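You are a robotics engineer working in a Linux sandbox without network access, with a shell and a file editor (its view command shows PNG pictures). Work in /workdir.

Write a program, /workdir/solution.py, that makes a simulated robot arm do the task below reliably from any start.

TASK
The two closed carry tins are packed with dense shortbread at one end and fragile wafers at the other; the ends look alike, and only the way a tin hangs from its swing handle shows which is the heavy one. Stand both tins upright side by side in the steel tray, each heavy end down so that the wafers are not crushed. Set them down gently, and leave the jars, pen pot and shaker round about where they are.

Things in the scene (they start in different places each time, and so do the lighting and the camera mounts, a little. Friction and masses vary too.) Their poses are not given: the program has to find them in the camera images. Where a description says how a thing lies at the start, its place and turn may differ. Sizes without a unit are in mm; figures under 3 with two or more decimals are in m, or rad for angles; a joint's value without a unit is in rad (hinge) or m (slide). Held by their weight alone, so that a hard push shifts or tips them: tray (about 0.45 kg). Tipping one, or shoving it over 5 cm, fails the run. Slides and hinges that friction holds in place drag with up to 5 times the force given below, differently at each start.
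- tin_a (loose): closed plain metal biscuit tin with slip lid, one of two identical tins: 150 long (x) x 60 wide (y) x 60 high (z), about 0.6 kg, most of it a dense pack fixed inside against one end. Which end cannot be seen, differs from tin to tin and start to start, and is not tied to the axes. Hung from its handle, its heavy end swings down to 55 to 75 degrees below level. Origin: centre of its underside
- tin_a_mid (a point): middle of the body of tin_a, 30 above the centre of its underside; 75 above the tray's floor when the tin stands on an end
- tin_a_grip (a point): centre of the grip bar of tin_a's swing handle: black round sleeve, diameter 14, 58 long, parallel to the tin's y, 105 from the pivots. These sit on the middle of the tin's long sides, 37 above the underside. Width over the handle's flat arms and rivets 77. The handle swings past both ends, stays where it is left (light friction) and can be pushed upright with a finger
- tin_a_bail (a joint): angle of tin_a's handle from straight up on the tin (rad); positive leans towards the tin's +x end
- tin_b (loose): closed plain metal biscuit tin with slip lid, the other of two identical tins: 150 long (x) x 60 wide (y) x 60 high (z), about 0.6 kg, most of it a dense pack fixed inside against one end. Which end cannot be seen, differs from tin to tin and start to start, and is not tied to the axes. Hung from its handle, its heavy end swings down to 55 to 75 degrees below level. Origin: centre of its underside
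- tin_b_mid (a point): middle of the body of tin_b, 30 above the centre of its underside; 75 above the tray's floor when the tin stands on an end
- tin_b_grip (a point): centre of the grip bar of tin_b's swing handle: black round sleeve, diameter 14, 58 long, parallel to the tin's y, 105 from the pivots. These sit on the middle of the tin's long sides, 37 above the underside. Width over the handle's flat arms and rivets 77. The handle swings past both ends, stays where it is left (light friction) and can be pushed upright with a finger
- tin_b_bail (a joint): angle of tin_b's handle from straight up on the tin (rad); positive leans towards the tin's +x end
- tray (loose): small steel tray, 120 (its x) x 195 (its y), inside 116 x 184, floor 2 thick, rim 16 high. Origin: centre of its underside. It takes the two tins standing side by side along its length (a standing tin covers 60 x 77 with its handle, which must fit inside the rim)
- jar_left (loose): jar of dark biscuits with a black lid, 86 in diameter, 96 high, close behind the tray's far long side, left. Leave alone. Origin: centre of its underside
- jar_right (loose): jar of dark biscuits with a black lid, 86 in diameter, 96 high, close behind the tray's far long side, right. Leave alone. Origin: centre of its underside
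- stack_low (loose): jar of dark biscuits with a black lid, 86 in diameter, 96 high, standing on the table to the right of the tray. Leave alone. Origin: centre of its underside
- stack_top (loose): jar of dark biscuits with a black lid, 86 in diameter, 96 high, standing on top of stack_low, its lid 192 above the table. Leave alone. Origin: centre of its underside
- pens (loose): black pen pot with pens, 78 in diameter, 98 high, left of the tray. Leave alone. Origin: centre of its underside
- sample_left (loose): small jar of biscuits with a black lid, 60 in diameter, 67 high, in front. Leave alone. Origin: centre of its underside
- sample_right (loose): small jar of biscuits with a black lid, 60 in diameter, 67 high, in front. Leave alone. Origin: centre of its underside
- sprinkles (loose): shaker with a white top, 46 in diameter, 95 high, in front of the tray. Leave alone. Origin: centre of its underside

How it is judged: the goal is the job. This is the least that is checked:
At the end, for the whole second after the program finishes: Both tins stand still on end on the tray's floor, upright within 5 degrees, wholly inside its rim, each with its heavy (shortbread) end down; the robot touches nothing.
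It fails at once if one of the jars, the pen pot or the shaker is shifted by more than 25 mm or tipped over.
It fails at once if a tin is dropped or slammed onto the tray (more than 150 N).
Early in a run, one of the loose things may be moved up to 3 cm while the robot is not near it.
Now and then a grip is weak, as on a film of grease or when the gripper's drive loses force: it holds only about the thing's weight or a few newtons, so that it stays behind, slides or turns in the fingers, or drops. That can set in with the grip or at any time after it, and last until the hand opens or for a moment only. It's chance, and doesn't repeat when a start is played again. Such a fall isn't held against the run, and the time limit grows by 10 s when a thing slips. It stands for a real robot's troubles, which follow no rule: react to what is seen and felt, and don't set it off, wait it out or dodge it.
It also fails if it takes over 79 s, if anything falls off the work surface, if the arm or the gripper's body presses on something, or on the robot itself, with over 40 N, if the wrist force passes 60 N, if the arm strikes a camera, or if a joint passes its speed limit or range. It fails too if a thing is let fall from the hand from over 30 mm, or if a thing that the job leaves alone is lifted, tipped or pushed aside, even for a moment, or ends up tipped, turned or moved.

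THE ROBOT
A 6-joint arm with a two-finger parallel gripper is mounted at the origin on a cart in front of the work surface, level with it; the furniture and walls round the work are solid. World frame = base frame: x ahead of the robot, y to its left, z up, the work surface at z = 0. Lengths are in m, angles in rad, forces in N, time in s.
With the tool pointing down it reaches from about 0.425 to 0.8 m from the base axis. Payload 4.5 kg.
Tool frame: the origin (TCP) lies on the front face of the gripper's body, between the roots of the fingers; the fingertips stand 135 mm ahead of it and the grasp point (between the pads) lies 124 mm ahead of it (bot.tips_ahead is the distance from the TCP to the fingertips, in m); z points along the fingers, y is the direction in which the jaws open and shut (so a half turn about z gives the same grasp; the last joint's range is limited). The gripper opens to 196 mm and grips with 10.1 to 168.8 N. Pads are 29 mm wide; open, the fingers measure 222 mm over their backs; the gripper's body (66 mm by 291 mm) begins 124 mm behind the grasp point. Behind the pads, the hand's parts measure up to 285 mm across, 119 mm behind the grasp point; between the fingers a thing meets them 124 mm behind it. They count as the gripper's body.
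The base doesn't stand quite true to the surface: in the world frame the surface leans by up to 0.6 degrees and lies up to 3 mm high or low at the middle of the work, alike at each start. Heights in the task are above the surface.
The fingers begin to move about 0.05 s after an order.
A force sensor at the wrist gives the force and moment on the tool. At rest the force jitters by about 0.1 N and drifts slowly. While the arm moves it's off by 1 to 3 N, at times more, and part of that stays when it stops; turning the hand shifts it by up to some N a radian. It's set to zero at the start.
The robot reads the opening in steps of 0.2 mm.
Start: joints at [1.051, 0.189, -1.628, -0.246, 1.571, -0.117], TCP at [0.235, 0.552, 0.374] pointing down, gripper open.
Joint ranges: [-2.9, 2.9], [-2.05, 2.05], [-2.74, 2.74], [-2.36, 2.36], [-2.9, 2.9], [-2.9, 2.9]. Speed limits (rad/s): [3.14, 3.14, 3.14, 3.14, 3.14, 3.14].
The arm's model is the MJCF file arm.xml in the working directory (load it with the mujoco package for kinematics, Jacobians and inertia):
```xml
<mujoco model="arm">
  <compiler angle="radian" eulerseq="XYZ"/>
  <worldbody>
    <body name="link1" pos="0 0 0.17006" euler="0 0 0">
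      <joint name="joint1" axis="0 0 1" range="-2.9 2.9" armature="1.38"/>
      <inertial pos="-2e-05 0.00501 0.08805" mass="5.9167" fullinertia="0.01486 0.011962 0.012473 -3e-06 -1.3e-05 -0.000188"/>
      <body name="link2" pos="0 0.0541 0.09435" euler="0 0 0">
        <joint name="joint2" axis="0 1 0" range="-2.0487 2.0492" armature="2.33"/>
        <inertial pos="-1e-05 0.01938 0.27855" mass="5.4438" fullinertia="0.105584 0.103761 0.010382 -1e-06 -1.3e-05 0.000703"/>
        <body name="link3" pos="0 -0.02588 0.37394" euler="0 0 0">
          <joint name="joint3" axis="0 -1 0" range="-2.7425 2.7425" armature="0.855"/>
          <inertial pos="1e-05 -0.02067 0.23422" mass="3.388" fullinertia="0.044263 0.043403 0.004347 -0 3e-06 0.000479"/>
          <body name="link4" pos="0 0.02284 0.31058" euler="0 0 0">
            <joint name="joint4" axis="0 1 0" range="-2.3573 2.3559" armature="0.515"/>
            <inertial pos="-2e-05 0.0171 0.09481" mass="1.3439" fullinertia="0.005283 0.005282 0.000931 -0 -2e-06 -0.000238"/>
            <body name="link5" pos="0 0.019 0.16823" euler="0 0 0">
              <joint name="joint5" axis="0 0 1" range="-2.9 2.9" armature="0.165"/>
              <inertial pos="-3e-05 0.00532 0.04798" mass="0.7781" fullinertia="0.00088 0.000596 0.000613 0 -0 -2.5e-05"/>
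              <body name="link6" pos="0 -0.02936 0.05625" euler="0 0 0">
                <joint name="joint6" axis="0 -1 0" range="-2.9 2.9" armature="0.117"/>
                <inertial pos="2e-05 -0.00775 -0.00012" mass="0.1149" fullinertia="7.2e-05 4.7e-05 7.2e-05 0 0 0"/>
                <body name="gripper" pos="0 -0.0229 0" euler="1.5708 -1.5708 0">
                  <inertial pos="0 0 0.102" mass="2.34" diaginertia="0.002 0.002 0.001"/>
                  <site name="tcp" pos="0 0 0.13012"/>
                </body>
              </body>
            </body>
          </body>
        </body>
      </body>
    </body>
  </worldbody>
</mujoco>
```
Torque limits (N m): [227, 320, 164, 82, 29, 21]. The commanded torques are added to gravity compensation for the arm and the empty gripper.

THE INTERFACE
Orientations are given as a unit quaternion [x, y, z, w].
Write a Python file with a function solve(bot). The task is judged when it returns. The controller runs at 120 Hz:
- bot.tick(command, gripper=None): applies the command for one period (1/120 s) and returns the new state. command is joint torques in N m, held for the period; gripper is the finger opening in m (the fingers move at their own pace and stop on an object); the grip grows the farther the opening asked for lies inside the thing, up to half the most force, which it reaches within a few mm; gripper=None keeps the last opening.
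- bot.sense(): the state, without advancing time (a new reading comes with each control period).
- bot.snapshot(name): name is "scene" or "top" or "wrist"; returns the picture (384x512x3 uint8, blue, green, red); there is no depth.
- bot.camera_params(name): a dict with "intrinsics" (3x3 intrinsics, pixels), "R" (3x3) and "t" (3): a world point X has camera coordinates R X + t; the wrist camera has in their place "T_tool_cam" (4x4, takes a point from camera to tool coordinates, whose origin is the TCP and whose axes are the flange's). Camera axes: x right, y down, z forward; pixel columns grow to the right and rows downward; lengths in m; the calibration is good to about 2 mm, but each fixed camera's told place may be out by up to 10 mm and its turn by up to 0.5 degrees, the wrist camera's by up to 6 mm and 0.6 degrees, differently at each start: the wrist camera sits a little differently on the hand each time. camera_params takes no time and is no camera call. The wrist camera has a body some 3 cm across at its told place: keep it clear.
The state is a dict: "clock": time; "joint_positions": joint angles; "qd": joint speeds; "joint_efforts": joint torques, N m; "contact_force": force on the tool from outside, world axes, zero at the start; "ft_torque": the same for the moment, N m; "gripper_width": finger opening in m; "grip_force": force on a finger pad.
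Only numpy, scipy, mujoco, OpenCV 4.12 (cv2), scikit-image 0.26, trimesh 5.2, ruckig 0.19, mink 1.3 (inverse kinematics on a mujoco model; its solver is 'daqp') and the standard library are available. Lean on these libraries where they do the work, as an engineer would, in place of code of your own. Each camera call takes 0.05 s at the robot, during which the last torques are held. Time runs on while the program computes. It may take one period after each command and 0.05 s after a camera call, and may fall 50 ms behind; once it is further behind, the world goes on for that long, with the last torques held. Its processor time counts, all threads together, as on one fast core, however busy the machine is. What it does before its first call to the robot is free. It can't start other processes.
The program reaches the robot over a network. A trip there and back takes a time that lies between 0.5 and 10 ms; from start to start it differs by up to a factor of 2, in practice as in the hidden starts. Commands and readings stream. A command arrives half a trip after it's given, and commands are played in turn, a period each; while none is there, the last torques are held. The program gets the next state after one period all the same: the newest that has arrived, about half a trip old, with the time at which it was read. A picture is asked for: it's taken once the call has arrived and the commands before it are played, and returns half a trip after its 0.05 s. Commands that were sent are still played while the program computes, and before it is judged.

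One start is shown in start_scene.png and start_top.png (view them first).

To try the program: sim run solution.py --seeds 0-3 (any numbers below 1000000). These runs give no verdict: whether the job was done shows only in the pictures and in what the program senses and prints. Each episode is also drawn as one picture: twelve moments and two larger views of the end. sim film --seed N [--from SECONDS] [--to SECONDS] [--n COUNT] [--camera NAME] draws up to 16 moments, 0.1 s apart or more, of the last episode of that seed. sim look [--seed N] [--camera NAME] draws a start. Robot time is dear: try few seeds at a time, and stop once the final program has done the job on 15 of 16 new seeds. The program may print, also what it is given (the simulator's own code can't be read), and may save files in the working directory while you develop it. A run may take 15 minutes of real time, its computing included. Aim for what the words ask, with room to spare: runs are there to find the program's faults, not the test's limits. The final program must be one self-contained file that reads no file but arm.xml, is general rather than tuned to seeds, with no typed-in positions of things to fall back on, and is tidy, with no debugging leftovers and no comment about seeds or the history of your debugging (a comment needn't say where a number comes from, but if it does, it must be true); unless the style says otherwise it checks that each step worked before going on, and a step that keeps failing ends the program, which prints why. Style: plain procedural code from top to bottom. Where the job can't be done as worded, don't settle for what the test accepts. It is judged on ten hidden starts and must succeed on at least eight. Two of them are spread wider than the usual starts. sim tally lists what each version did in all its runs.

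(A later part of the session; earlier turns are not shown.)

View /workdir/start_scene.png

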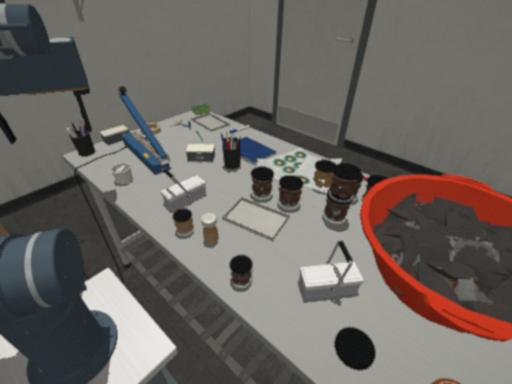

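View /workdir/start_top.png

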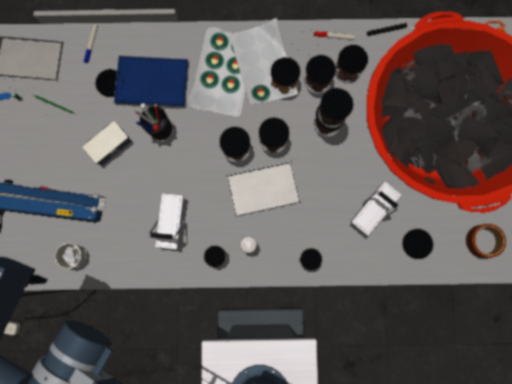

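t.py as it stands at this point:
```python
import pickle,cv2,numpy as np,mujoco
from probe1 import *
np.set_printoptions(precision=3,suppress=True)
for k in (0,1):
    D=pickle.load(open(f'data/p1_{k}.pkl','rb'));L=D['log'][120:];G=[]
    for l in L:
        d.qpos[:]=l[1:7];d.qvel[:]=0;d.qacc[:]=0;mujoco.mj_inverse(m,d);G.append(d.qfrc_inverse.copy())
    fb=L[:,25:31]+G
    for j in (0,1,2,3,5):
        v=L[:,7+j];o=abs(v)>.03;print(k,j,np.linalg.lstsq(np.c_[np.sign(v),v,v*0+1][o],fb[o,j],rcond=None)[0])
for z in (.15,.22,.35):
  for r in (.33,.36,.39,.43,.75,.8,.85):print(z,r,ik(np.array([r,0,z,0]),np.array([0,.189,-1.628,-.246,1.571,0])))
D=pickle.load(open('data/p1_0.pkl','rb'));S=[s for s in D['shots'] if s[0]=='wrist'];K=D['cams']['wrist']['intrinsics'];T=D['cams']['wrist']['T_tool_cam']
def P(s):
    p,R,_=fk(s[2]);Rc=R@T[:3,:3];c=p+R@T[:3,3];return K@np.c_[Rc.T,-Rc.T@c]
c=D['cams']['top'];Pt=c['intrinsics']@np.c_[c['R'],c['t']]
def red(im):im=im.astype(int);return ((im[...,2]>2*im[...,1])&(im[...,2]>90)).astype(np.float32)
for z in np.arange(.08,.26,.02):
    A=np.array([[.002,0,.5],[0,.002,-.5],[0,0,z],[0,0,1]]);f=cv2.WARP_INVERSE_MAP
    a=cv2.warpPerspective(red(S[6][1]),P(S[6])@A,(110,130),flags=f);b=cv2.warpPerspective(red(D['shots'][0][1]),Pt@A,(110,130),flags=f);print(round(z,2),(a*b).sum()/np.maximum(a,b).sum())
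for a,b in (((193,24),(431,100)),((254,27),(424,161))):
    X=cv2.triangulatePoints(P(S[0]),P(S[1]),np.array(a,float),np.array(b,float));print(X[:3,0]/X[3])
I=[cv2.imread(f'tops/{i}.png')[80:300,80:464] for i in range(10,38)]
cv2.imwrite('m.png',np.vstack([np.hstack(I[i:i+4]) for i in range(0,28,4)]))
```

```bash
cd /workdir; cat > solution.py <<'E'
"""Stand two carry tins in the tray, heavy end down.

Each tin is lifted by its handle until it hangs, which shows its heavy end. It
is rolled onto that end where it lay, gripped again by its body, and carried
upright into the tray. After every step the tin is looked at again, and the
next step follows from what is seen, so a slip just leads to another try.

Poses are plain arrays:
  hand: x, y, z of the fingertips and yaw (the tool always points down)
  tray: x, y, z of its underside and yaw
  tin:  x, y, z of its middle, yaw, pitch (the end that yaw points to goes
        down) and lean (of the handle, from the vertical towards yaw)
"""
import time
from types import SimpleNamespace

import cv2
import mujoco
import numpy as np
from scipy.optimize import differential_evolution
from scipy.spatial.transform import Rotation

Z, YAW, PITCH, LEAN = 2, 3, 4, 5
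UP = np.array([0.0, 0.0, 1.0])

TIN_LENGTH, TIN_SIDE, TIN_OVER_HANDLE = 0.150, 0.060, 0.077
PIVOT_HEIGHT, HANDLE_RADIUS = 0.037, 0.105
BAR_LENGTH, BAR_DIAMETER = 0.058, 0.014
TRAY_RIM, TRAY_INSIDE = (0.118, 0.190), (0.116, 0.184)
RIM_HEIGHT, FLOOR_HEIGHT = 0.016, 0.002
SHAKER_DIAMETER, SHAKER_HEIGHT = 0.046, 0.095
FINGER_LENGTH, FINGER_WIDTH, FINGER_THICKNESS = 0.1352, 0.029, 0.013
WIDE_OPEN = 0.196

TRAVEL_HEIGHT = 0.22              # fingertips clear the stacked jars
CARRY_HEIGHTS = (0.035, 0.125, 0.22)  # over the rim, the jars, the stack
BAR_DEPTH = 0.016                 # fingertips below the middle of the bar
BODY_DEPTH = 0.050                # fingertips below the top of a standing tin
SLOT_OFFSET = 0.046               # from the tray's middle to a tin's
MAX_STEPS = 7                     # per tin; two are needed if nothing slips

DT = 1 / 120
KP = np.array([1300.0, 1900.0, 800.0, 280.0, 90.0, 50.0])
KD = np.array([100.0, 140.0, 55.0, 20.0, 6.5, 3.8])
KI = 4 * KP
FRICTION = np.array([2.1, 4.7, 2.0, 0.8, 0.0, 0.25])
FORCE_LIMIT = 25.0

MAP_CORNER, MAP_SIZE, MAP_CELL = np.array([0.25, -0.65]), (217, 434), 0.003
HAND_ROW = 252                    # the gripper's body fills the wrist picture below
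MIN_TIN_SCORE, MIN_TRAY_SCORE = 0.5, 0.2

cv2.setNumThreads(1)
MODEL = mujoco.MjModel.from_xml_path("arm.xml")
MODEL.opt.gravity[:] = 0          # the robot compensates gravity itself
MODEL.opt.disableflags |= mujoco.mjtDisableBit.mjDSBL_CONSTRAINT
DATA = mujoco.MjData(MODEL)
arm = SimpleNamespace()           # the robot and its controller's state


# ---------------------------------------------------------------- geometry

def heading(yaw):
    """Level unit vector(s) at the given yaw."""
    return np.stack([np.cos(yaw), np.sin(yaw), np.zeros_like(yaw)], -1)


def across(yaw):
    return heading(yaw + np.pi / 2)


def wrap(angle, period):
    return (angle + period / 2) % period - period / 2


def rectangle(size):
    return np.array([[1, 1], [-1, 1], [-1, -1], [1, -1]]) * np.array(size) / 2


def circle(diameter):
    return heading(np.linspace(0, 2 * np.pi, 24, endpoint=False))[:, :2] * diameter / 2


def tin_frame(tin):
    """Axes (as rows), pivot and middle of the grip bar of one tin pose or many."""
    ahead, side = heading(tin[..., YAW]), across(tin[..., YAW])
    pitch, lean = tin[..., PITCH, None], tin[..., LEAN, None]
    length = np.cos(pitch) * ahead - np.sin(pitch) * UP
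    lid = np.sin(pitch) * ahead + np.cos(pitch) * UP
    pivot = tin[..., :3] + (PIVOT_HEIGHT - TIN_SIDE / 2) * lid
    bar = pivot + HANDLE_RADIUS * (np.sin(lean) * ahead + np.cos(lean) * UP)
    return np.stack([length, side, lid], -2), pivot, bar


def is_standing(tin):
    return tin[PITCH] > np.pi / 4


def rim_margin(tin, tray):
    """Least gap between a standing tin, with its handle, and the tray's rim."""
    sides = np.array([heading(tin[YAW]), across(tin[YAW])])
    corners = np.vstack([tin[:3] + rectangle((TIN_SIDE, TIN_OVER_HANDLE)) @ sides,
                         tin_frame(tin)[2] + rectangle((BAR_DIAMETER, TIN_OVER_HANDLE)) @ sides])
    local = (corners - tray[:3]) @ np.array([heading(tray[YAW]), across(tray[YAW])]).T
    return (np.array(TRAY_INSIDE) / 2 - np.abs(local)).min()


# ------------------------------------------------------------------ motion

def forward(q):
    """Position, rotation and Jacobian of the TCP."""
    DATA.qpos[:] = q
    mujoco.mj_kinematics(MODEL, DATA)
    mujoco.mj_comPos(MODEL, DATA)
    jacobian = np.zeros((6, 6))
    mujoco.mj_jacSite(MODEL, DATA, jacobian[:3], jacobian[3:], 0)
    return DATA.site_xpos[0].copy(), DATA.site_xmat[0].reshape(3, 3).copy(), jacobian


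def inverse(hand, q):
    """Joint angles near q for a hand pose."""
    wanted = np.column_stack([heading(hand[YAW]), -across(hand[YAW]), -UP])
    for _ in range(3):
        position, rotation, jacobian = forward(q)
        turn = cv2.Rodrigues(wanted @ rotation.T)[0].ravel()
        q = q + np.linalg.solve(jacobian, np.r_[hand[:3] + FINGER_LENGTH * UP - position, turn])
    return q


def start_arm(bot):
    arm.bot, arm.state = bot, bot.sense()
    position, rotation, _ = forward(arm.state["joint_positions"])
    arm.hand = np.r_[position - FINGER_LENGTH * UP, np.arctan2(rotation[1, 0], rotation[0, 0])]
    arm.q = inverse(arm.hand, arm.state["joint_positions"])
    arm.qd, arm.integral, arm.force = np.zeros(6), np.zeros(6), np.zeros(3)
    arm.opening = WIDE_OPEN
    arm.camera = np.array(bot.camera_params("wrist")["T_tool_cam"])
    arm.last_tick = time.process_time()


def tick(hand):
    """One control period towards a hand pose: feedforward plus joint PID."""
    q = inverse(hand, arm.q)
    qd = (q - arm.q) / DT
    if np.any(np.abs(q) > MODEL.jnt_range[:, 1] - 0.03) or np.abs(qd).max() > 2.9:
        raise RuntimeError(f"the hand pose {hand.round(3)} is out of reach")
    error = arm.q - arm.state["joint_positions"]
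    arm.integral += KI * error * DT
    DATA.qpos[:], DATA.qvel[:], DATA.qacc[:] = q, qd, np.clip((qd - arm.qd) / DT, -10, 10)
    mujoco.mj_inverse(MODEL, DATA)
    torque = (DATA.qfrc_inverse + FRICTION * np.tanh(qd / 0.01)
              + KP * error + KD * (arm.qd - arm.state["qd"]) + arm.integral)
    arm.hand, arm.q, arm.qd = hand.copy(), q, qd
    arm.state = arm.bot.tick(torque, arm.opening)
    arm.force += 0.25 * (arm.state["contact_force"] - arm.force)
    arm.last_tick = time.process_time()


def keep_control():
    """Called inside long computations so that the controller keeps running."""
    if time.process_time() - arm.last_tick > DT:
        tick(arm.hand)


def hold(seconds):
    """Stay still; returns the mean upward force on the hand over the second half."""
    lifts = []
    for _ in range(round(seconds / DT)):
        tick(arm.hand)
        lifts.append(arm.state["contact_force"][Z])
    return np.mean(lifts[len(lifts) // 2:])


def follow(path, seconds, stop=None):
    """Run smoothly along path(0..1). Brakes and returns False once stop() holds."""
    phase, rate, stopped = 0.0, 1.0, False
    force_limit = max(FORCE_LIMIT, np.linalg.norm(arm.force) + 10)
    while phase < 1 and rate > 0:
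        phase = min(1.0, phase + rate * DT / seconds)
        tick(path(phase ** 3 * (10 - 15 * phase + 6 * phase ** 2)))
        if not stopped and (np.linalg.norm(arm.force) > force_limit or (stop and stop())):
            stopped, braking = True, max(DT, np.abs(arm.qd).max() / 5)
        if stopped:
            rate -= DT / braking
    if stopped and not stop:
        raise RuntimeError("the hand ran into something")
    return not stopped


def duration(distance, turn, speed):
    """Time for a smooth move whose peak speed is `speed`."""
    return max(0.25, 1.875 * distance / speed, np.sqrt(distance * 3.6),
               1.875 * abs(turn) / 2.0, np.sqrt(abs(turn) * 0.8))


def move(position, yaw=None, speed=0.6, stop=None):
    """Straight move of the fingertips."""
    start = arm.hand
    goal = np.r_[position, start[YAW] if yaw is None else yaw]
    swing = np.arctan2(goal[1], goal[0]) - np.arctan2(start[1], start[0])
    seconds = duration(np.linalg.norm((goal - start)[:3]), goal[YAW] - start[YAW] - swing, speed)
    return follow(lambda s: start + s * (goal - start), seconds, stop)


def move_to_height(height, speed=0.6, stop=None):
    return move(np.r_[arm.hand[:2], height], speed=speed, stop=stop)


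def travel(place, yaw):
    """Go to the travel height, then swing round the base to above a place."""
    if arm.hand[Z] < TRAVEL_HEIGHT - 0.001:
        move_to_height(TRAVEL_HEIGHT)
    start, goal = (np.array([np.hypot(*p[:2]), np.arctan2(p[1], p[0]), p[Z], p[YAW]])
                   for p in (arm.hand, np.r_[place[:2], TRAVEL_HEIGHT, yaw]))
    change = goal - start

    def path(s):
        radius, bearing, height, turn = start + s * change
        return np.r_[radius * heading(bearing)[:2], height, turn]

    distance = np.hypot(change[0], change[1] * (start[0] + goal[0]) / 2)
    follow(path, duration(distance, change[YAW] - change[1], 0.7))


def nearest_yaw(yaw, place):
    """Of the equal grasps yaw + k pi, the nearest that suits the last joint at a place."""
    bearing = np.arctan2(place[1], place[0])
    options = bearing + wrap(yaw - bearing, np.pi) + np.pi * np.array([-1, 0, 1])
    options = options[np.abs(options - bearing) < 2.2]
    return options[np.abs(options - arm.hand[YAW]).argmin()]


def pushed_up(newtons):
    """A stop test: the upward force has grown by so much from what it is now."""
    before = hold(0.1)
    return lambda: arm.force[Z] - before > newtons


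def set_opening(opening):
    """Move the fingers and wait until they rest; returns the opening reached."""
    arm.opening = opening
    hold(0.1)
    for _ in range(30):
        before = arm.state["gripper_width"]
        hold(0.05)
        if abs(arm.state["gripper_width"] - before) < 0.0005:
            break
    return arm.state["gripper_width"]


def grip(width):
    """Close on something of known width; False if that is not what the fingers meet."""
    return abs(set_opening(width - 0.006) - width) < 0.004


def set_down(expected):
    """Lower the load until it rests, at a fingertip height near `expected`."""
    resting = pushed_up(3.5)
    if arm.hand[Z] > expected + 0.015:
        move_to_height(expected + 0.006, speed=0.2, stop=pushed_up(7.0))
    while arm.hand[Z] > expected - 0.015:
        if resting():
            return True
        tick(arm.hand - np.array([0, 0, 0.012 * DT, 0]))
    return False


def say(text):
    print(f"{arm.state['clock']:5.1f} s: {text}")


# ------------------------------------------------------------------ vision

def edge_field(image):
    """Thin edges as (cos, sin) of twice the normal's angle; faint ones count nearly fully."""
    mix = np.array([[1 / 3, 1 / 3, 1 / 3], [0.7, 0, -0.7], [-0.4, 0.8, -0.4]], np.float32)
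    logs = cv2.GaussianBlur(cv2.transform(cv2.log(image.astype(np.float32) + 20), mix), (0, 0), 0.7)
    gx, gy = (cv2.Scharr(logs, -1, dx, 1 - dx, scale=1 / 32) for dx in (1, 0))
    total = np.ones((1, 3), np.float32)
    cos2, sin2 = cv2.transform(gx * gx - gy * gy, total), cv2.transform(2 * gx * gy, total)
    energy = cv2.magnitude(cos2, sin2) + 1e-9
    gain = (energy / cv2.dilate(energy, None)) ** 2 / (energy + 0.012 ** 2)
    return cv2.merge([cos2 * gain, sin2 * gain])


def spread(field, sigma):
    """Blur edges while keeping their peak near one."""
    return cv2.GaussianBlur(field, (0, 0), sigma) * (1.5 * sigma)


def project(matrix, points):
    pixels = points @ matrix[:, :3].T + matrix[:, 3]
    return pixels[..., :2] / pixels[..., 2:]


def sample(image, pixels):
    """Bilinear look-up of pixels shaped (n, ..., 2)."""
    flat = pixels.reshape(len(pixels), -1, 2).astype(np.float32)
    return cv2.remap(image, flat, None, cv2.INTER_LINEAR).reshape(pixels.shape[:-1] + image.shape[2:])


def take_picture(name):
    image = arm.bot.snapshot(name)
    arm.state = arm.bot.sense()
    tick(arm.hand)
    return SimpleNamespace(image=image, params=arm.bot.camera_params(name),
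                           q=arm.state["joint_positions"], opening=arm.state["gripper_width"])


def make_view(picture):
    """A picture with its projection and its layers: two of edges, darkness, and 'not hidden'."""
    intrinsics = np.array(picture.params["intrinsics"])
    free = np.ones(picture.image.shape[:2], np.float32)
    if "T_tool_cam" in picture.params:
        tool = np.eye(4)
        tool[:3, 3], tool[:3, :3], _ = forward(picture.q)
        pose = np.linalg.inv(tool @ arm.camera)[:3]
        free[HAND_ROW:] = 0
        for side in (-1, 1):
            finger = np.array([[x, side * (picture.opening / 2 + y), z] for x in (-0.017, 0.017)
                               for y in (-0.001, 0.016) for z in (0.0, FINGER_LENGTH + 0.002)])
            outline = project(intrinsics @ np.linalg.inv(arm.camera)[:3], finger)
            cv2.fillConvexPoly(free, cv2.convexHull(outline.round().astype(np.int32)), 0)
    else:
        pose = np.column_stack([picture.params["R"], picture.params["t"]])
    edges = edge_field(picture.image) * free[..., None]
    keep_control()
    edges = 0.6 * spread(edges, 1.0) + 0.4 * spread(edges, 2.5)
    grey = cv2.cvtColor(picture.image, cv2.COLOR_BGR2GRAY).astype(np.float32)
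    shade = grey / np.percentile(grey[:HAND_ROW:4, ::4], 80)
    dark = np.clip((0.55 - shade) / 0.4, 0, 1) * free
    keep_control()
    return SimpleNamespace(image=picture.image, shade=shade, matrix=intrinsics @ pose,
                           eye=-pose[:, :3].T @ pose[:, 3],
                           layers=np.dstack([edges, dark, free]).astype(np.float32))


def wrist_view():
    hold(0.08)
    return make_view(take_picture("wrist"))


def along_lines(layers, lines):
    """Mean of the layers along image lines (n, m, 2, 2); edges count if they run the same way.

    Returns the edge support, the other layers and the lines' lengths."""
    step = lines[..., 1, :] - lines[..., 0, :]
    values = sample(layers, lines[..., :1, :] + np.linspace(0.06, 0.94, 10)[:, None] * step[..., None, :])
    values = np.full(10, 0.1, np.float32) @ values
    angle = 2 * np.arctan2(step[..., 1], step[..., 0])
    support = -values[..., 0] * np.cos(angle) - values[..., 1] * np.sin(angle)
    return support, values[..., 2:], np.linalg.norm(step, axis=-1)


def edge_score(view, lines, shown=1.0):
    """How well each set of 3D lines (n, m, 2, 3) lies on edges; hidden parts count a little."""
    support, others, length = along_lines(view.layers, project(view.matrix, lines))
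    weight = length * shown
    return ((support + 0.15 * (1 - others[..., 1])) * weight).sum(-1) / weight.sum(-1)


# A box's twelve edges: each runs along one axis and is named by the two faces that meet in it.
BOX_FACES = np.array([np.roll([0, a, b], axis) for axis in range(3) for a in (-1, 1) for b in (-1, 1)])
BOX_EDGES = np.stack([BOX_FACES - (BOX_FACES == 0), BOX_FACES + (BOX_FACES == 0)], 1)


def tin_score(views, tins):
    """Match of tin poses (n, 6): edges of the box, and outline and darkness of the grip bar."""
    half = np.array([TIN_LENGTH, TIN_SIDE, TIN_SIDE]) / 2
    axes, _, bar = tin_frame(tins)
    box = (tins[:, None, :3] + (BOX_EDGES * half).reshape(-1, 3) @ axes).reshape(-1, 12, 2, 3)
    score = 0
    for view in views:
        eye = (axes @ (view.eye - tins[:, :3])[..., None]).transpose(0, 2, 1)
        shown = (eye * BOX_FACES > half).any(-1)
        flank = np.cross(view.eye - bar, axes[:, 1])
        flank /= np.linalg.norm(flank, axis=1, keepdims=True)
        plane = np.stack([axes[:, 1], flank], 1)
        outline = bar[:, None] + rectangle((BAR_LENGTH, BAR_DIAMETER)) @ plane
        core = bar[:, None] + rectangle((BAR_LENGTH, BAR_DIAMETER / 3)) @ plane
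        dark = along_lines(view.layers, project(view.matrix, core.reshape(-1, 2, 2, 3)))[1][..., 0]
        score += (edge_score(view, box, shown) + 0.3 * dark.mean(-1)
                  + 0.4 * edge_score(view, np.stack([outline, np.roll(outline, 1, 1)], 2)))
    return score / len(views)


def tray_score(views, trays):
    """Match of tray poses (n, 4): the top of the rim and the border of the floor."""
    plane = np.stack([heading(trays[:, YAW]), across(trays[:, YAW])], 1)
    loops = [trays[:, None, :3] + rectangle(size) @ plane + height * UP
             for size, height in ((TRAY_RIM, RIM_HEIGHT), (TRAY_INSIDE, FLOOR_HEIGHT))]
    lines = np.concatenate([np.stack([loop, np.roll(loop, 1, 1)], 2) for loop in loops], 1)
    return np.mean([edge_score(view, lines) for view in views], 0)


def fit(score, views, guess, reach, rounds=30):
    """The best pose within `reach` of a guess, and its score."""
    def cost(poses):
        keep_control()
        return -score(views, poses.T)

    best = differential_evolution(cost, np.column_stack([guess - reach, guess + reach]), x0=guess,
                                  popsize=10, maxiter=rounds, tol=0, mutation=(0.3, 0.8),
                                  recombination=0.8, polish=False, vectorized=True,
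                                  updating="deferred", rng=0)
    return best.x, -best.fun


def from_above(view, image, height, corner=MAP_CORNER, size=MAP_SIZE):
    """Redraw an image of a view on a level grid: columns along x, rows along y."""
    grid = np.array([[MAP_CELL, 0, corner[0]], [0, MAP_CELL, corner[1]], [0, 0, height], [0, 0, 1]])
    return cv2.warpPerspective(image, view.matrix @ grid, size, borderMode=cv2.BORDER_REPLICATE,
                               flags=cv2.INTER_LINEAR | cv2.WARP_INVERSE_MAP)


def find_outlines(views, outline, height, period, count, corner=MAP_CORNER, size=MAP_SIZE):
    """The best few places (x, y, yaw) of a level outline that repeats after `period` of yaw."""
    edges = sum(spread(edge_field(from_above(v, v.image, height, corner, size)), 1.2) for v in views)
    step = np.roll(outline, 1, 0) - outline
    points = outline[:, None] + np.linspace(0, 1, 60)[:, None] * step[:, None]
    radius = int(np.linalg.norm(outline, axis=1).max() / MAP_CELL) + 2
    edges = cv2.copyMakeBorder(edges, *[radius] * 4, cv2.BORDER_CONSTANT)
    yaws = np.arange(0, period + 1e-9, np.pi / 30)
    matches = []
    for yaw in yaws:
        keep_control()
        cells = (points @ np.array([heading(yaw), across(yaw)]) / MAP_CELL).round().astype(int) + radius
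        angle = 2 * (np.arctan2(step[:, 1], step[:, 0]) + yaw)
        template = np.zeros((2 * radius + 1, 2 * radius + 1, 2), np.float32)
        weights = -heading(angle)[:, :2] * np.linalg.norm(step, axis=1, keepdims=True)
        np.add.at(template, (cells[..., 1], cells[..., 0]), weights[:, None])
        matches.append(cv2.matchTemplate(edges, template, cv2.TM_CCORR))
    matches = np.array(matches)
    best, places = matches.max(0), []
    for _ in range(count):
        column, row = cv2.minMaxLoc(best)[3]
        places.append(np.r_[corner + MAP_CELL * np.array([column, row]), yaws[matches[:, row, column].argmax()]])
        cv2.circle(best, (column, row), 6, -1e9, -1)
    return places


def find_tins(views, standing, count, avoid, **area):
    """Rough fits (pose, score) of lying or standing tins, away from the tins in `avoid`."""
    height, length = (TIN_LENGTH, TIN_SIDE) if standing else (TIN_SIDE, TIN_LENGTH)
    period = np.pi / 2 if standing else np.pi
    found = []
    for x, y, yaw in find_outlines(views, rectangle((length, TIN_SIDE)), height, period, count, **area):
        if any(np.hypot(x - other[0], y - other[1]) < 0.05 for other in avoid):
            continue
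        options = np.array([[x, y, height / 2, yaw + turn, standing * np.pi / 2, lean]
                            for turn in (np.arange(4) * np.pi / 2 if standing else [0])
                            for lean in np.arange(-1, 1.01, 0.025) * (2.2 if standing else 1.85)])
        scores = tin_score(views, options)
        keep_control()
        found.append((options[scores.argmax()], scores.max()))
    return found


def best_first(fits):
    return sorted(fits, key=lambda item: -item[1])


def survey(top, scene):
    """Rough poses of the tray and of both tins, from the fixed cameras."""
    trays = []
    for x, y, yaw in find_outlines([top], rectangle(TRAY_RIM), RIM_HEIGHT / 2, np.pi, 3):
        tray, score = fit(tray_score, [top], np.array([x, y, 0, wrap(yaw, np.pi)]), [0.006, 0.006, 0.002, 0.07], 5)
        trays.append((tray, score + fit(tray_score, [scene], tray, [0.02, 0.02, 0.005, 0.04], 6)[1]))
    tins = []
    for guess, _ in best_first(find_tins([top], False, 24, []))[:6]:
        tin, score = fit(tin_score, [top], guess, [0.008, 0.008, 0.002, 0.08, 0.01, 0.12], 8)
        tins.append((tin, score + 0.5 * fit(tin_score, [scene], tin, [0.02, 0.02, 0.01, 0.04, 0.01, 0.1], 8)[1]))
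    tins = [tin for tin, _ in best_first(tins)]
    others = [tin for tin in tins if np.linalg.norm(tin[:2] - tins[0][:2]) > 0.08]
    if not others:
        raise RuntimeError("could not find two tins")
    return best_first(trays)[0][0], [tins[0], others[0]]


def map_obstacles(top, scene):
    """Height of the dark or coloured things, and of the shaker, over each cell of the map."""
    masks = []
    for view in (top, scene):
        coloured = cv2.cvtColor(view.image, cv2.COLOR_BGR2HSV)[..., 1] > 110
        masks.append(((view.shade < 0.42) | coloured).astype(np.uint8))
    # Thin shapes on their own are the tins' handles; joined to a thick one they are pens.
    disc = cv2.getStructuringElement(cv2.MORPH_ELLIPSE, (11, 11))
    masks[0] &= cv2.dilate(cv2.erode(masks[0], disc), disc, iterations=3)
    masks[1] = cv2.dilate(masks[1], None, iterations=3)
    heights = np.zeros(MAP_SIZE[::-1], np.float32)
    for height in np.arange(0.04, 0.2, 0.015):
        taken = from_above(top, masks[0], height)
        if height < 0.08:
            heights[taken > 0] = height
        else:
            heights[(taken & from_above(scene, masks[1], height)) > 0] = height
    shaker = find_outlines([top], circle(SHAKER_DIAMETER), SHAKER_HEIGHT, 0, 1)[0]
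    cell = ((shaker[:2] - MAP_CORNER) / MAP_CELL).round().astype(int)
    cv2.circle(heights, cell.tolist(), round(SHAKER_DIAMETER / 2 / MAP_CELL), SHAKER_HEIGHT, -1)
    return heights


def clearance(obstacles, height, points):
    """Level distance from points (n, ..., 2 or 3) to the nearest thing taller than `height`."""
    distance = cv2.distanceTransform((obstacles < height).astype(np.uint8), cv2.DIST_L2, 5)
    return sample(np.minimum(distance * MAP_CELL, 1), (points[..., :2] - MAP_CORNER) / MAP_CELL)


def calibrate_wrist_camera(pictures):
    """Correct the camera's pose on the hand so that the fingers are seen where they are."""
    intrinsics = np.array(pictures[0].params["intrinsics"])
    edges = sum(edge_field(picture.image) for picture in pictures) / len(pictures)
    edges = 0.6 * spread(edges, 1.0) + 0.4 * spread(edges, 3.0)
    x, inner, tip = FINGER_WIDTH / 2, pictures[0].opening / 2, FINGER_LENGTH
    outer = inner + FINGER_THICKNESS
    finger = np.array([[[x, outer, tip], [x, outer, 0.105]], [[x, outer, 0.105], [x, outer, 0.075]],
                       [[x, inner + 0.004, tip], [x, outer, tip]]])
    lines = np.concatenate([finger, finger * [1, -1, 1]])

    def camera(errors):
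        return arm.camera[:3, 3] + errors[..., :3], Rotation.from_rotvec(errors[..., 3:]).as_matrix() @ arm.camera[:3, :3]

    def score(_, errors):
        position, rotation = camera(errors)
        pixels = (lines.reshape(-1, 3) - position[:, None]) @ rotation @ intrinsics.T
        support = along_lines(edges, (pixels[..., :2] / pixels[..., 2:]).reshape(-1, len(lines), 2, 2))[0]
        return support.mean(-1) - 0.02 * ((errors / reach) ** 2).sum(-1)

    reach = np.array([0.008, 0.008, 0.008, 0.012, 0.012, 0.012])
    errors, quality = fit(score, None, np.zeros(6), reach, 40)
    if quality < 0.4:
        raise RuntimeError("the wrist camera does not show the fingers")
    arm.camera[:3, 3], arm.camera[:3, :3] = camera(errors)


def photograph(place, yaw):
    """Two wrist pictures of a place, from two sides, so that the hand's shadow falls differently."""
    spots = [place[:3] - back * heading(yaw) + side * across(yaw) for back, side in ((0.12, -0.04), (0.03, 0.04))]
    pictures = []
    for spot in spots:
        radius = np.hypot(*spot[:2])
        travel(spot * np.clip(radius, 0.40, 0.76) / radius, yaw)
        hold(0.08)
        pictures.append(take_picture("wrist"))
    return pictures


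def locate_tray(views, guess):
    """The tray's pose near a guess, or None. It may have been moved a few centimetres."""
    x, y, yaw = find_outlines(views, rectangle(TRAY_RIM), RIM_HEIGHT / 2, np.pi, 1, guess[:2] - 0.15, (100, 100))[0]
    starts = (guess, np.array([x, y, guess[Z], guess[YAW] + wrap(yaw - guess[YAW], np.pi)]))
    tray, score = best_first(fit(tray_score, views, start, [0.012, 0.012, 0.006, 0.06], 18) for start in starts)[0]
    return tray if score > MIN_TRAY_SCORE else None


def locate_tin(views, place, other, radius):
    """Pose and score of the best match for a tin, lying or standing, around a place."""
    area = dict(corner=place[:2] - radius, size=(round(2 * radius / MAP_CELL),) * 2)
    rough = find_tins(views, False, 4, [other], **area) + find_tins(views, True, 4, [other], **area)
    fits = [fit(tin_score, views, guess, [0.008, 0.008, 0.008, 0.08, 0.25 if is_standing(guess) else 0.03, 0.12])
            for guess, _ in best_first(rough)[:2]]
    return best_first(fits)[0]


def look_at_tin(guess, other):
    """Go and see how a tin lies or stands, near where it is thought to be."""
    if arm.hand[Z] < TRAVEL_HEIGHT - 0.001:
        move_to_height(TRAVEL_HEIGHT)
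    arm.opening = WIDE_OPEN
    for turn, radius in ((np.pi / 2, 0.13), (0, 0.27)):
        views = [make_view(p) for p in photograph(guess, nearest_yaw(guess[YAW] + turn, guess))]
        tin, score = locate_tin(views, guess, other, radius)
        if score > MIN_TIN_SCORE:
            return tin
    raise RuntimeError("lost sight of a tin")


def hanging_tin(pivot, yaw, pitch):
    """Pose(s) of a tin below an upright handle."""
    tin = np.stack(np.broadcast_arrays(0.0, 0.0, 0.0, yaw, pitch, 0.0), -1)
    tin[..., :3] = pivot - tin_frame(tin)[1]
    return tin


def look_at_hanging_tin(yaw):
    """Yaw towards the heavy end of the tin in the hand, and its pitch."""
    pivot = arm.hand[:3] + (BAR_DEPTH - HANDLE_RADIUS) * UP
    wrist, scene = wrist_view(), make_view(take_picture("scene"))

    def score(views, poses):
        return tin_score(views, hanging_tin(poses[:, :3], poses[:, YAW], poses[:, PITCH]))

    fits = []
    for towards in (yaw, yaw + np.pi):
        pose, near = fit(score, [wrist], np.r_[pivot, towards, 1.13], [0.005, 0.005, 0.006, 0.03, 0.3], 18)
        fits.append((pose, near + fit(score, [scene], pose, [0.015, 0.015, 0.012, 0.01, 0.05], 10)[1]))
    return best_first(fits)[0][0][[YAW, PITCH]]


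# ---------------------------------------------------------------- handling

def raise_handle(tin, obstacles):
    """Swing the handle upright. True if the fingers end up round its bar, ready to grip."""
    _, pivot, bar = tin_frame(tin)
    ahead, side = heading(tin[YAW]), across(tin[YAW])
    pinch = abs(tin[LEAN]) > 1.15
    yaw = nearest_yaw(tin[YAW] + (0 if pinch else np.pi / 2), bar)
    depth = 0.002 if pinch else BAR_DEPTH - 0.007 * min(1, abs(tin[LEAN]))
    arm.opening = TIN_OVER_HANDLE + 0.016 if pinch else BAR_DIAMETER + 0.018
    travel(bar, yaw)
    set_opening(arm.opening)
    if not move_to_height(bar[Z] - depth, speed=0.25, stop=pushed_up(9.0)):
        say("the fingers met something on the way down to the handle")
        return False
    set_opening(TIN_OVER_HANDLE - 0.006 if pinch else BAR_DIAMETER + 0.004)

    def arc(s):
        lean = (1 - s) * tin[LEAN]
        below = depth if pinch else depth + s * (BAR_DEPTH - depth)
        return np.r_[pivot + HANDLE_RADIUS * (np.sin(lean) * ahead + np.cos(lean) * UP) - below * UP, yaw]

    follow(arc, duration(HANDLE_RADIUS * abs(tin[LEAN]), 0, 0.2))
    if pinch:
        set_opening(TIN_OVER_HANDLE + 0.016)
    return not pinch


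def stand_up(tin):
    """Hang a lying tin from its raised handle and roll it onto the end that swings down.

    Returns the pose in which the tin is thought to be left."""
    edge_distance = np.hypot(TIN_LENGTH / 2, PIVOT_HEIGHT)   # pivot to the edge it rolls on
    edge_angle = np.arctan2(PIVOT_HEIGHT, TIN_LENGTH / 2)
    level = arm.hand[Z] - PIVOT_HEIGHT                       # fingertip height less pivot height

    def lost():
        return arm.state["gripper_width"] < BAR_DIAMETER - 0.004

    if not grip(BAR_DIAMETER):
        say("missed the handle")
        return tin
    unloaded = hold(0.1)
    move_to_height(level + edge_distance + 0.008, speed=0.09, stop=lost)
    weight = unloaded - hold(0.4)
    if lost() or weight < 2.5:
        say("the handle slipped out of the fingers")
        return tin
    yaw, pitch = look_at_hanging_tin(tin[YAW])
    say(f"a tin of {weight:.1f} N hangs {np.degrees(pitch):.0f} degrees below level")
    first, last = pitch + edge_angle, np.pi / 2 + edge_angle
    if lost() or not set_down(level + edge_distance * np.sin(first)):
        say("the handle slipped out of the fingers")
        return tin
    centre = arm.hand[:3] + edge_distance * (np.cos(first) * heading(yaw) - np.sin(first) * UP)

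    def roll(s):
        # The arc's height gives way so that the table keeps carrying most of the weight.
        centre[Z] += DT * np.clip(0.0015 * (arm.force[Z] - unloaded + 0.2 * weight), -0.006, 0.02)
        angle = first + s * (last - first)
        return np.r_[centre - edge_distance * (np.cos(angle) * heading(yaw) - np.sin(angle) * UP), arm.hand[YAW]]

    follow(roll, 1.2, stop=lost)
    return hanging_tin(np.r_[arm.hand[:2], TIN_LENGTH / 2], yaw, np.pi / 2)


def slot(tray, side):
    return tray[:3] + side * SLOT_OFFSET * across(tray[YAW])


def plan_route(start, tray, side, obstacles):
    """A stopping place just outside the tray, and the lowest height that clears everything."""
    goal = slot(tray, side)
    plane = np.array([heading(tray[YAW]), across(tray[YAW])])
    half = np.array(TRAY_RIM) / 2 + 0.075
    if np.all(np.abs(plane @ (start - tray[:3])) < half):
        stops = start[None]
    else:
        local = heading(np.linspace(0.4, np.pi - 0.4, 25))[:, :2] * [1, side]
        stops = tray[:3] + local / np.abs(local / half).max(1, keepdims=True) @ plane
    share = np.linspace(0, 1, 25)[:, None]
    routes = np.concatenate([end + share * (stops[:, None] - end) for end in (start, goal)], 1)
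    lengths = sum(np.linalg.norm((stops - end)[:, :2], axis=1) for end in (start, goal))
    # The tin's reach, plus room for a thing that has been moved since the map was made.
    needed = np.minimum(0.08, 0.05 + 0.3 * np.linalg.norm((routes - goal)[..., :2], axis=-1))
    for height in CARRY_HEIGHTS:
        clear = np.all(clearance(obstacles, height, routes) > needed, axis=1)
        if clear.any():
            return stops[clear][lengths[clear].argmin()], height
    raise RuntimeError("no free way to the tray")


def carry(tin, tray, side, obstacles):
    """Grip a standing tin by its body and set it down in its half of the tray.

    Updates `tray`, and returns the pose in which the tin is thought to be left."""
    goal_yaw = nearest_yaw(tray[YAW], tray)
    arm.opening = TIN_SIDE + 0.022
    travel(tin, nearest_yaw(tin[YAW] + np.pi / 2, tin))
    set_opening(arm.opening)
    gripped_at = tin[Z] + TIN_LENGTH / 2 - BODY_DEPTH
    if not (move_to_height(gripped_at, speed=0.25, stop=pushed_up(9.0)) and grip(TIN_SIDE)):
        say("missed the tin's body")
        return tin
    turn = tin[YAW] - arm.hand[YAW]
    hanging = TIN_LENGTH - BODY_DEPTH                        # fingertips to the tin's lower end

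    def in_hand():
        return np.r_[arm.hand[:3] + (TIN_LENGTH / 2 - hanging) * UP, arm.hand[YAW] + turn, np.pi / 2, tin[LEAN]]

    waypoint, height = plan_route(arm.hand[:3], tray, side, obstacles)
    unloaded = hold(0.1)
    move_to_height(max(gripped_at, tray[Z] + hanging) + height, speed=0.25)
    weight = unloaded - hold(0.2)
    if weight < 2.5:
        say("the tin stayed behind")
        return tin
    goal_yaw = nearest_yaw(tray[YAW], tray)
    move(np.r_[waypoint[:2], arm.hand[Z]], goal_yaw, speed=0.3)
    views = [wrist_view()]
    seen, _ = fit(tin_score, views, in_hand() - [0, 0, 0.02, 0, 0, 0], [0.006, 0.006, 0.028, 0.02, 0.02, 0.1], 20)
    seen_tray = locate_tray(views, tray)
    if seen_tray is not None and np.linalg.norm(slot(seen_tray, side) - slot(tray, side)) > 0.006:
        say("the tray has moved")
        tray[:] = seen_tray
    move(np.r_[slot(tray, side)[:2], arm.hand[Z]], goal_yaw + wrap(tray[YAW] - goal_yaw, np.pi), speed=0.3)
    set_down(tray[Z] + FLOOR_HEIGHT + hanging)
    return in_hand()


def put_in_tray(tin, other, tray, side, obstacles):
    """Look and act until one tin is seen standing in the tray; returns its pose."""
    for _ in range(MAX_STEPS):
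        tin = look_at_tin(tin, other)
        if not is_standing(tin):
            if raise_handle(tin, obstacles):
                tin = stand_up(tin)
                set_opening(BAR_DIAMETER + 0.03)
        elif abs(tin[LEAN]) > 0.25:
            if raise_handle(tin, obstacles):
                set_opening(BAR_DIAMETER + 0.03)
        elif rim_margin(tin, tray) < 0.003 or np.linalg.norm((tin[:3] - slot(tray, side))[:2]) > 0.012:
            tin = carry(tin, tray, side, obstacles)
            set_opening(TIN_SIDE + 0.014)
        else:
            say(f"a tin stands in the tray, {1000 * rim_margin(tin, tray):.0f} mm inside the rim")
            return tin
    raise RuntimeError(f"a tin is still not in the tray after {MAX_STEPS} steps")


def solve(bot):
    start_arm(bot)
    try:
        top, scene = make_view(take_picture("top")), make_view(take_picture("scene"))
        tray, tins = survey(top, scene)
        obstacles = map_obstacles(top, scene)

        pictures = photograph(tray, nearest_yaw(tray[YAW], tray))
        calibrate_wrist_camera(pictures)
        tray = locate_tray([make_view(picture) for picture in pictures], tray)
        if tray is None:
            raise RuntimeError("could not find the tray")

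        right, left = sorted(tins, key=lambda tin: tin[:3] @ across(tray[YAW]))
        left = put_in_tray(left, right, tray, 1, obstacles)
        put_in_tray(right, left, tray, -1, obstacles)
        say("both tins stand in the tray")
    except RuntimeError as reason:
        say(f"giving up: {reason}")
    hold(0.2)
E
cat > off.py <<'E'
import pickle,cv2,numpy as np,time,sys
from types import SimpleNamespace as NS
import solution as S
np.set_printoptions(precision=4,suppress=True,linewidth=160)
S.keep_control=lambda:None
def draw_tin(im,M,tin,k=1,col=(0,0,255)):
    axes,_,bar=S.tin_frame(tin);box=tin[:3]+(S.BOX_EDGES*[.075,.03,.03])@axes
    L=np.concatenate([box,[[bar-.029*axes[1],bar+.029*axes[1]]]])
    for a,b in (S.project(M,L)+.5)*k-.5:cv2.line(im,tuple((a*16).astype(int).tolist()),tuple((b*16).astype(int).tolist()),col,1,cv2.LINE_AA,4)
def draw_tray(im,M,t,k=1):
    P=t[:3]+S.rectangle(S.TRAY_RIM)@np.array([S.heading(t[3]),S.across(t[3])])+[0,0,.016]
    cv2.polylines(im,[(((S.project(M,P)+.5)*k-.5)*16).astype(np.int32)],True,(0,200,0),1,cv2.LINE_AA,4)
if __name__=='__main__':
  out=[]
  for k in (0,1):
    D=pickle.load(open(f'data/p1_{k}.pkl','rb'))
    P=[NS(image=s[1],params=D['cams'][s[0]],q=s[2],opening=s[3]) for s in D['shots']]
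    S.arm.camera=D['cams']['wrist']['T_tool_cam'].copy();T0=S.arm.camera.copy()
    t=time.process_time();top,sc=S.make_view(P[0]),S.make_view(P[1]);tray,tins=S.survey(top,sc);print(tray,tins,time.process_time()-t)
    W=P[2::2]
    for i in (0,2,4):
        S.arm.camera=T0.copy();t=time.process_time();S.calibrate_wrist_camera(W[i:i+2]);print('cal',(S.arm.camera-T0)[:3,3],S.Rotation.from_matrix(S.arm.camera[:3,:3]@T0[:3,:3].T).as_rotvec(),time.process_time()-t)
    V=[S.make_view(w) for w in W[:7]]
    for i in (0,2,3,4):t=time.process_time();r=S.locate_tray([V[i]],tray);print('tray',i,r,r is not None and S.tray_score([V[i]],r[None]),time.process_time()-t)
    tray=S.locate_tray(V[2:5],tray);print(tray)
    tins.sort(key=lambda t:-t[1]);R=[]
    for tin,ids in zip(tins,((0,1),(5,6))):
        for ii in ([ids[0]],[ids[1]],ids):t=time.process_time();r=S.locate_tin([V[i] for i in ii],tin,np.zeros(6),.13);print(ii,r,time.process_time()-t)
        R.append(r[0])
    for i in (0,3,5,2):
        im=cv2.resize(V[i].image,None,fx=2,fy=2,interpolation=cv2.INTER_CUBIC)
        for r in R:draw_tin(im,V[i].matrix,r,2)
        draw_tray(im,V[i].matrix,tray,2);out.append(im[80:500,120:950])
  cv2.imwrite('m.png',np.vstack([np.hstack(out[i:i+2]) for i in range(0,8,2)]))
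E
python off.py
```

View /workdir/m.png

```text
[ 0.4995  0.0525 -0.0019 -0.3947] [array([ 0.4646, -0.2803,  0.0289,  2.1558,  0.0079, -0.6791]), array([ 0.5864,  0.2207,  0.0292,  2.7704,  0.0081, -0.3086])] 0.7203846520000001
cal [ 0.0024 -0.      0.0027] [-0.0021  0.0061  0.0059] 0.03283066800000012
cal [ 0.0025 -0.0001  0.0026] [-0.0021  0.0059  0.0061] 0.03143172599999988
cal [ 0.0026 -0.0009  0.0013] [-0.002   0.0058  0.0035] 0.030926165999999977
tray 0 [ 0.4953  0.0508 -0.0068 -0.3824] [0.4816] 0.0871508110000001
tray 2 [ 0.4926  0.0535  0.0007 -0.3864] [0.6393] 0.091019615
tray 3 [ 0.4949  0.0541 -0.0022 -0.389 ] [0.6596] 0.09003838400000008
tray 4 [ 0.4957  0.0512 -0.0029 -0.3896] [0.6417] 0.09234057599999979
[ 0.495   0.0528 -0.0037 -0.3874]
[0] (array([ 0.5794,  0.2218,  0.0228,  2.7712, -0.0033, -0.3269]), np.float64(1.0534108171400653)) 0.15605689999999983
[1] (array([ 0.578 ,  0.2211,  0.022 ,  2.7704,  0.0212, -0.3516]), np.float64(1.12518561723133)) 0.1547136990000002
(0, 1) (array([ 0.5793,  0.2212,  0.0223,  2.7723,  0.0273, -0.3326]), np.float64(1.067185558156658)) 0.20850273100000027
[5] (array([ 0.4622, -0.2798,  0.022 ,  2.1701,  0.0218, -0.6895]), np.float64(1.1249798987402633)) 0.15899477399999995
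[6] (array([ 0.4621, -0.2798,  0.0224,  2.1529, -0.    , -0.6637]), np.float64(1.0073842055041815)) 0.16383212900000022
(5, 6) (array([ 0.4621, -0.2799,  0.0222,  2.1604,  0.0203, -0.6803]), np.float64(1.0360844707697354)) 0.21509389800000012
[ 0.5409  0.0243 -0.0019  0.3611] [array([ 0.47  ,  0.2312,  0.0286,  1.7901, -0.0085, -0.2515]), array([ 0.5558, -0.2452,  0.0293,  2.0609,  0.0037,  0.3865])] 0.7308842929999995
cal [0.002  0.0041 0.0011] [-0.0042  0.0036  0.0025] 0.03100343600000066
cal [0.002  0.0044 0.0008] [-0.0028  0.0042  0.0031] 0.03201417700000064
cal [0.0019 0.004  0.0008] [-0.0041  0.0044  0.0033] 0.031126156000000016
tray 0 [0.5498 0.0083 0.0004 0.3552] [0.6895] 0.08975129400000004
tray 2 [ 0.5486  0.0087 -0.0061  0.3503] [0.5324] 0.08512038799999999
tray 3 [ 0.5482  0.0091 -0.0078  0.3567] [0.5476] 0.08450777700000067
tray 4 [ 0.5475  0.0101 -0.0076  0.359 ] [0.5251] 0.08278872600000042
[ 0.5482  0.0091 -0.0066  0.3561]
[0] (array([ 0.4758,  0.2201,  0.022 ,  1.7762,  0.002 , -0.2828]), np.float64(0.8712881753407609)) 0.15853950300000008
[1] (array([ 0.4762,  0.219 ,  0.022 ,  1.7816,  0.0293, -0.2825]), np.float64(0.9490510797345757)) 0.1626645670000002
(0, 1) (array([ 0.476 ,  0.2192,  0.0222,  1.7815,  0.0293, -0.2814]), np.float64(0.9010056768981785)) 0.2198581440000007
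[5] (array([ 0.5655, -0.2593,  0.022 ,  2.037 ,  0.0075,  0.4312]), np.float64(1.001392710212549)) 0.16664959299999982
[6] (array([ 0.5674, -0.2633,  0.022 ,  2.0417,  0.0268,  0.4904]), np.float64(0.9274830895689151)) 0.16792978400000003
(5, 6) (array([ 0.5658, -0.2603,  0.022 ,  2.0388,  0.0293,  0.4468]), np.float64(0.9446551926375644)) 0.21654322000000015
```

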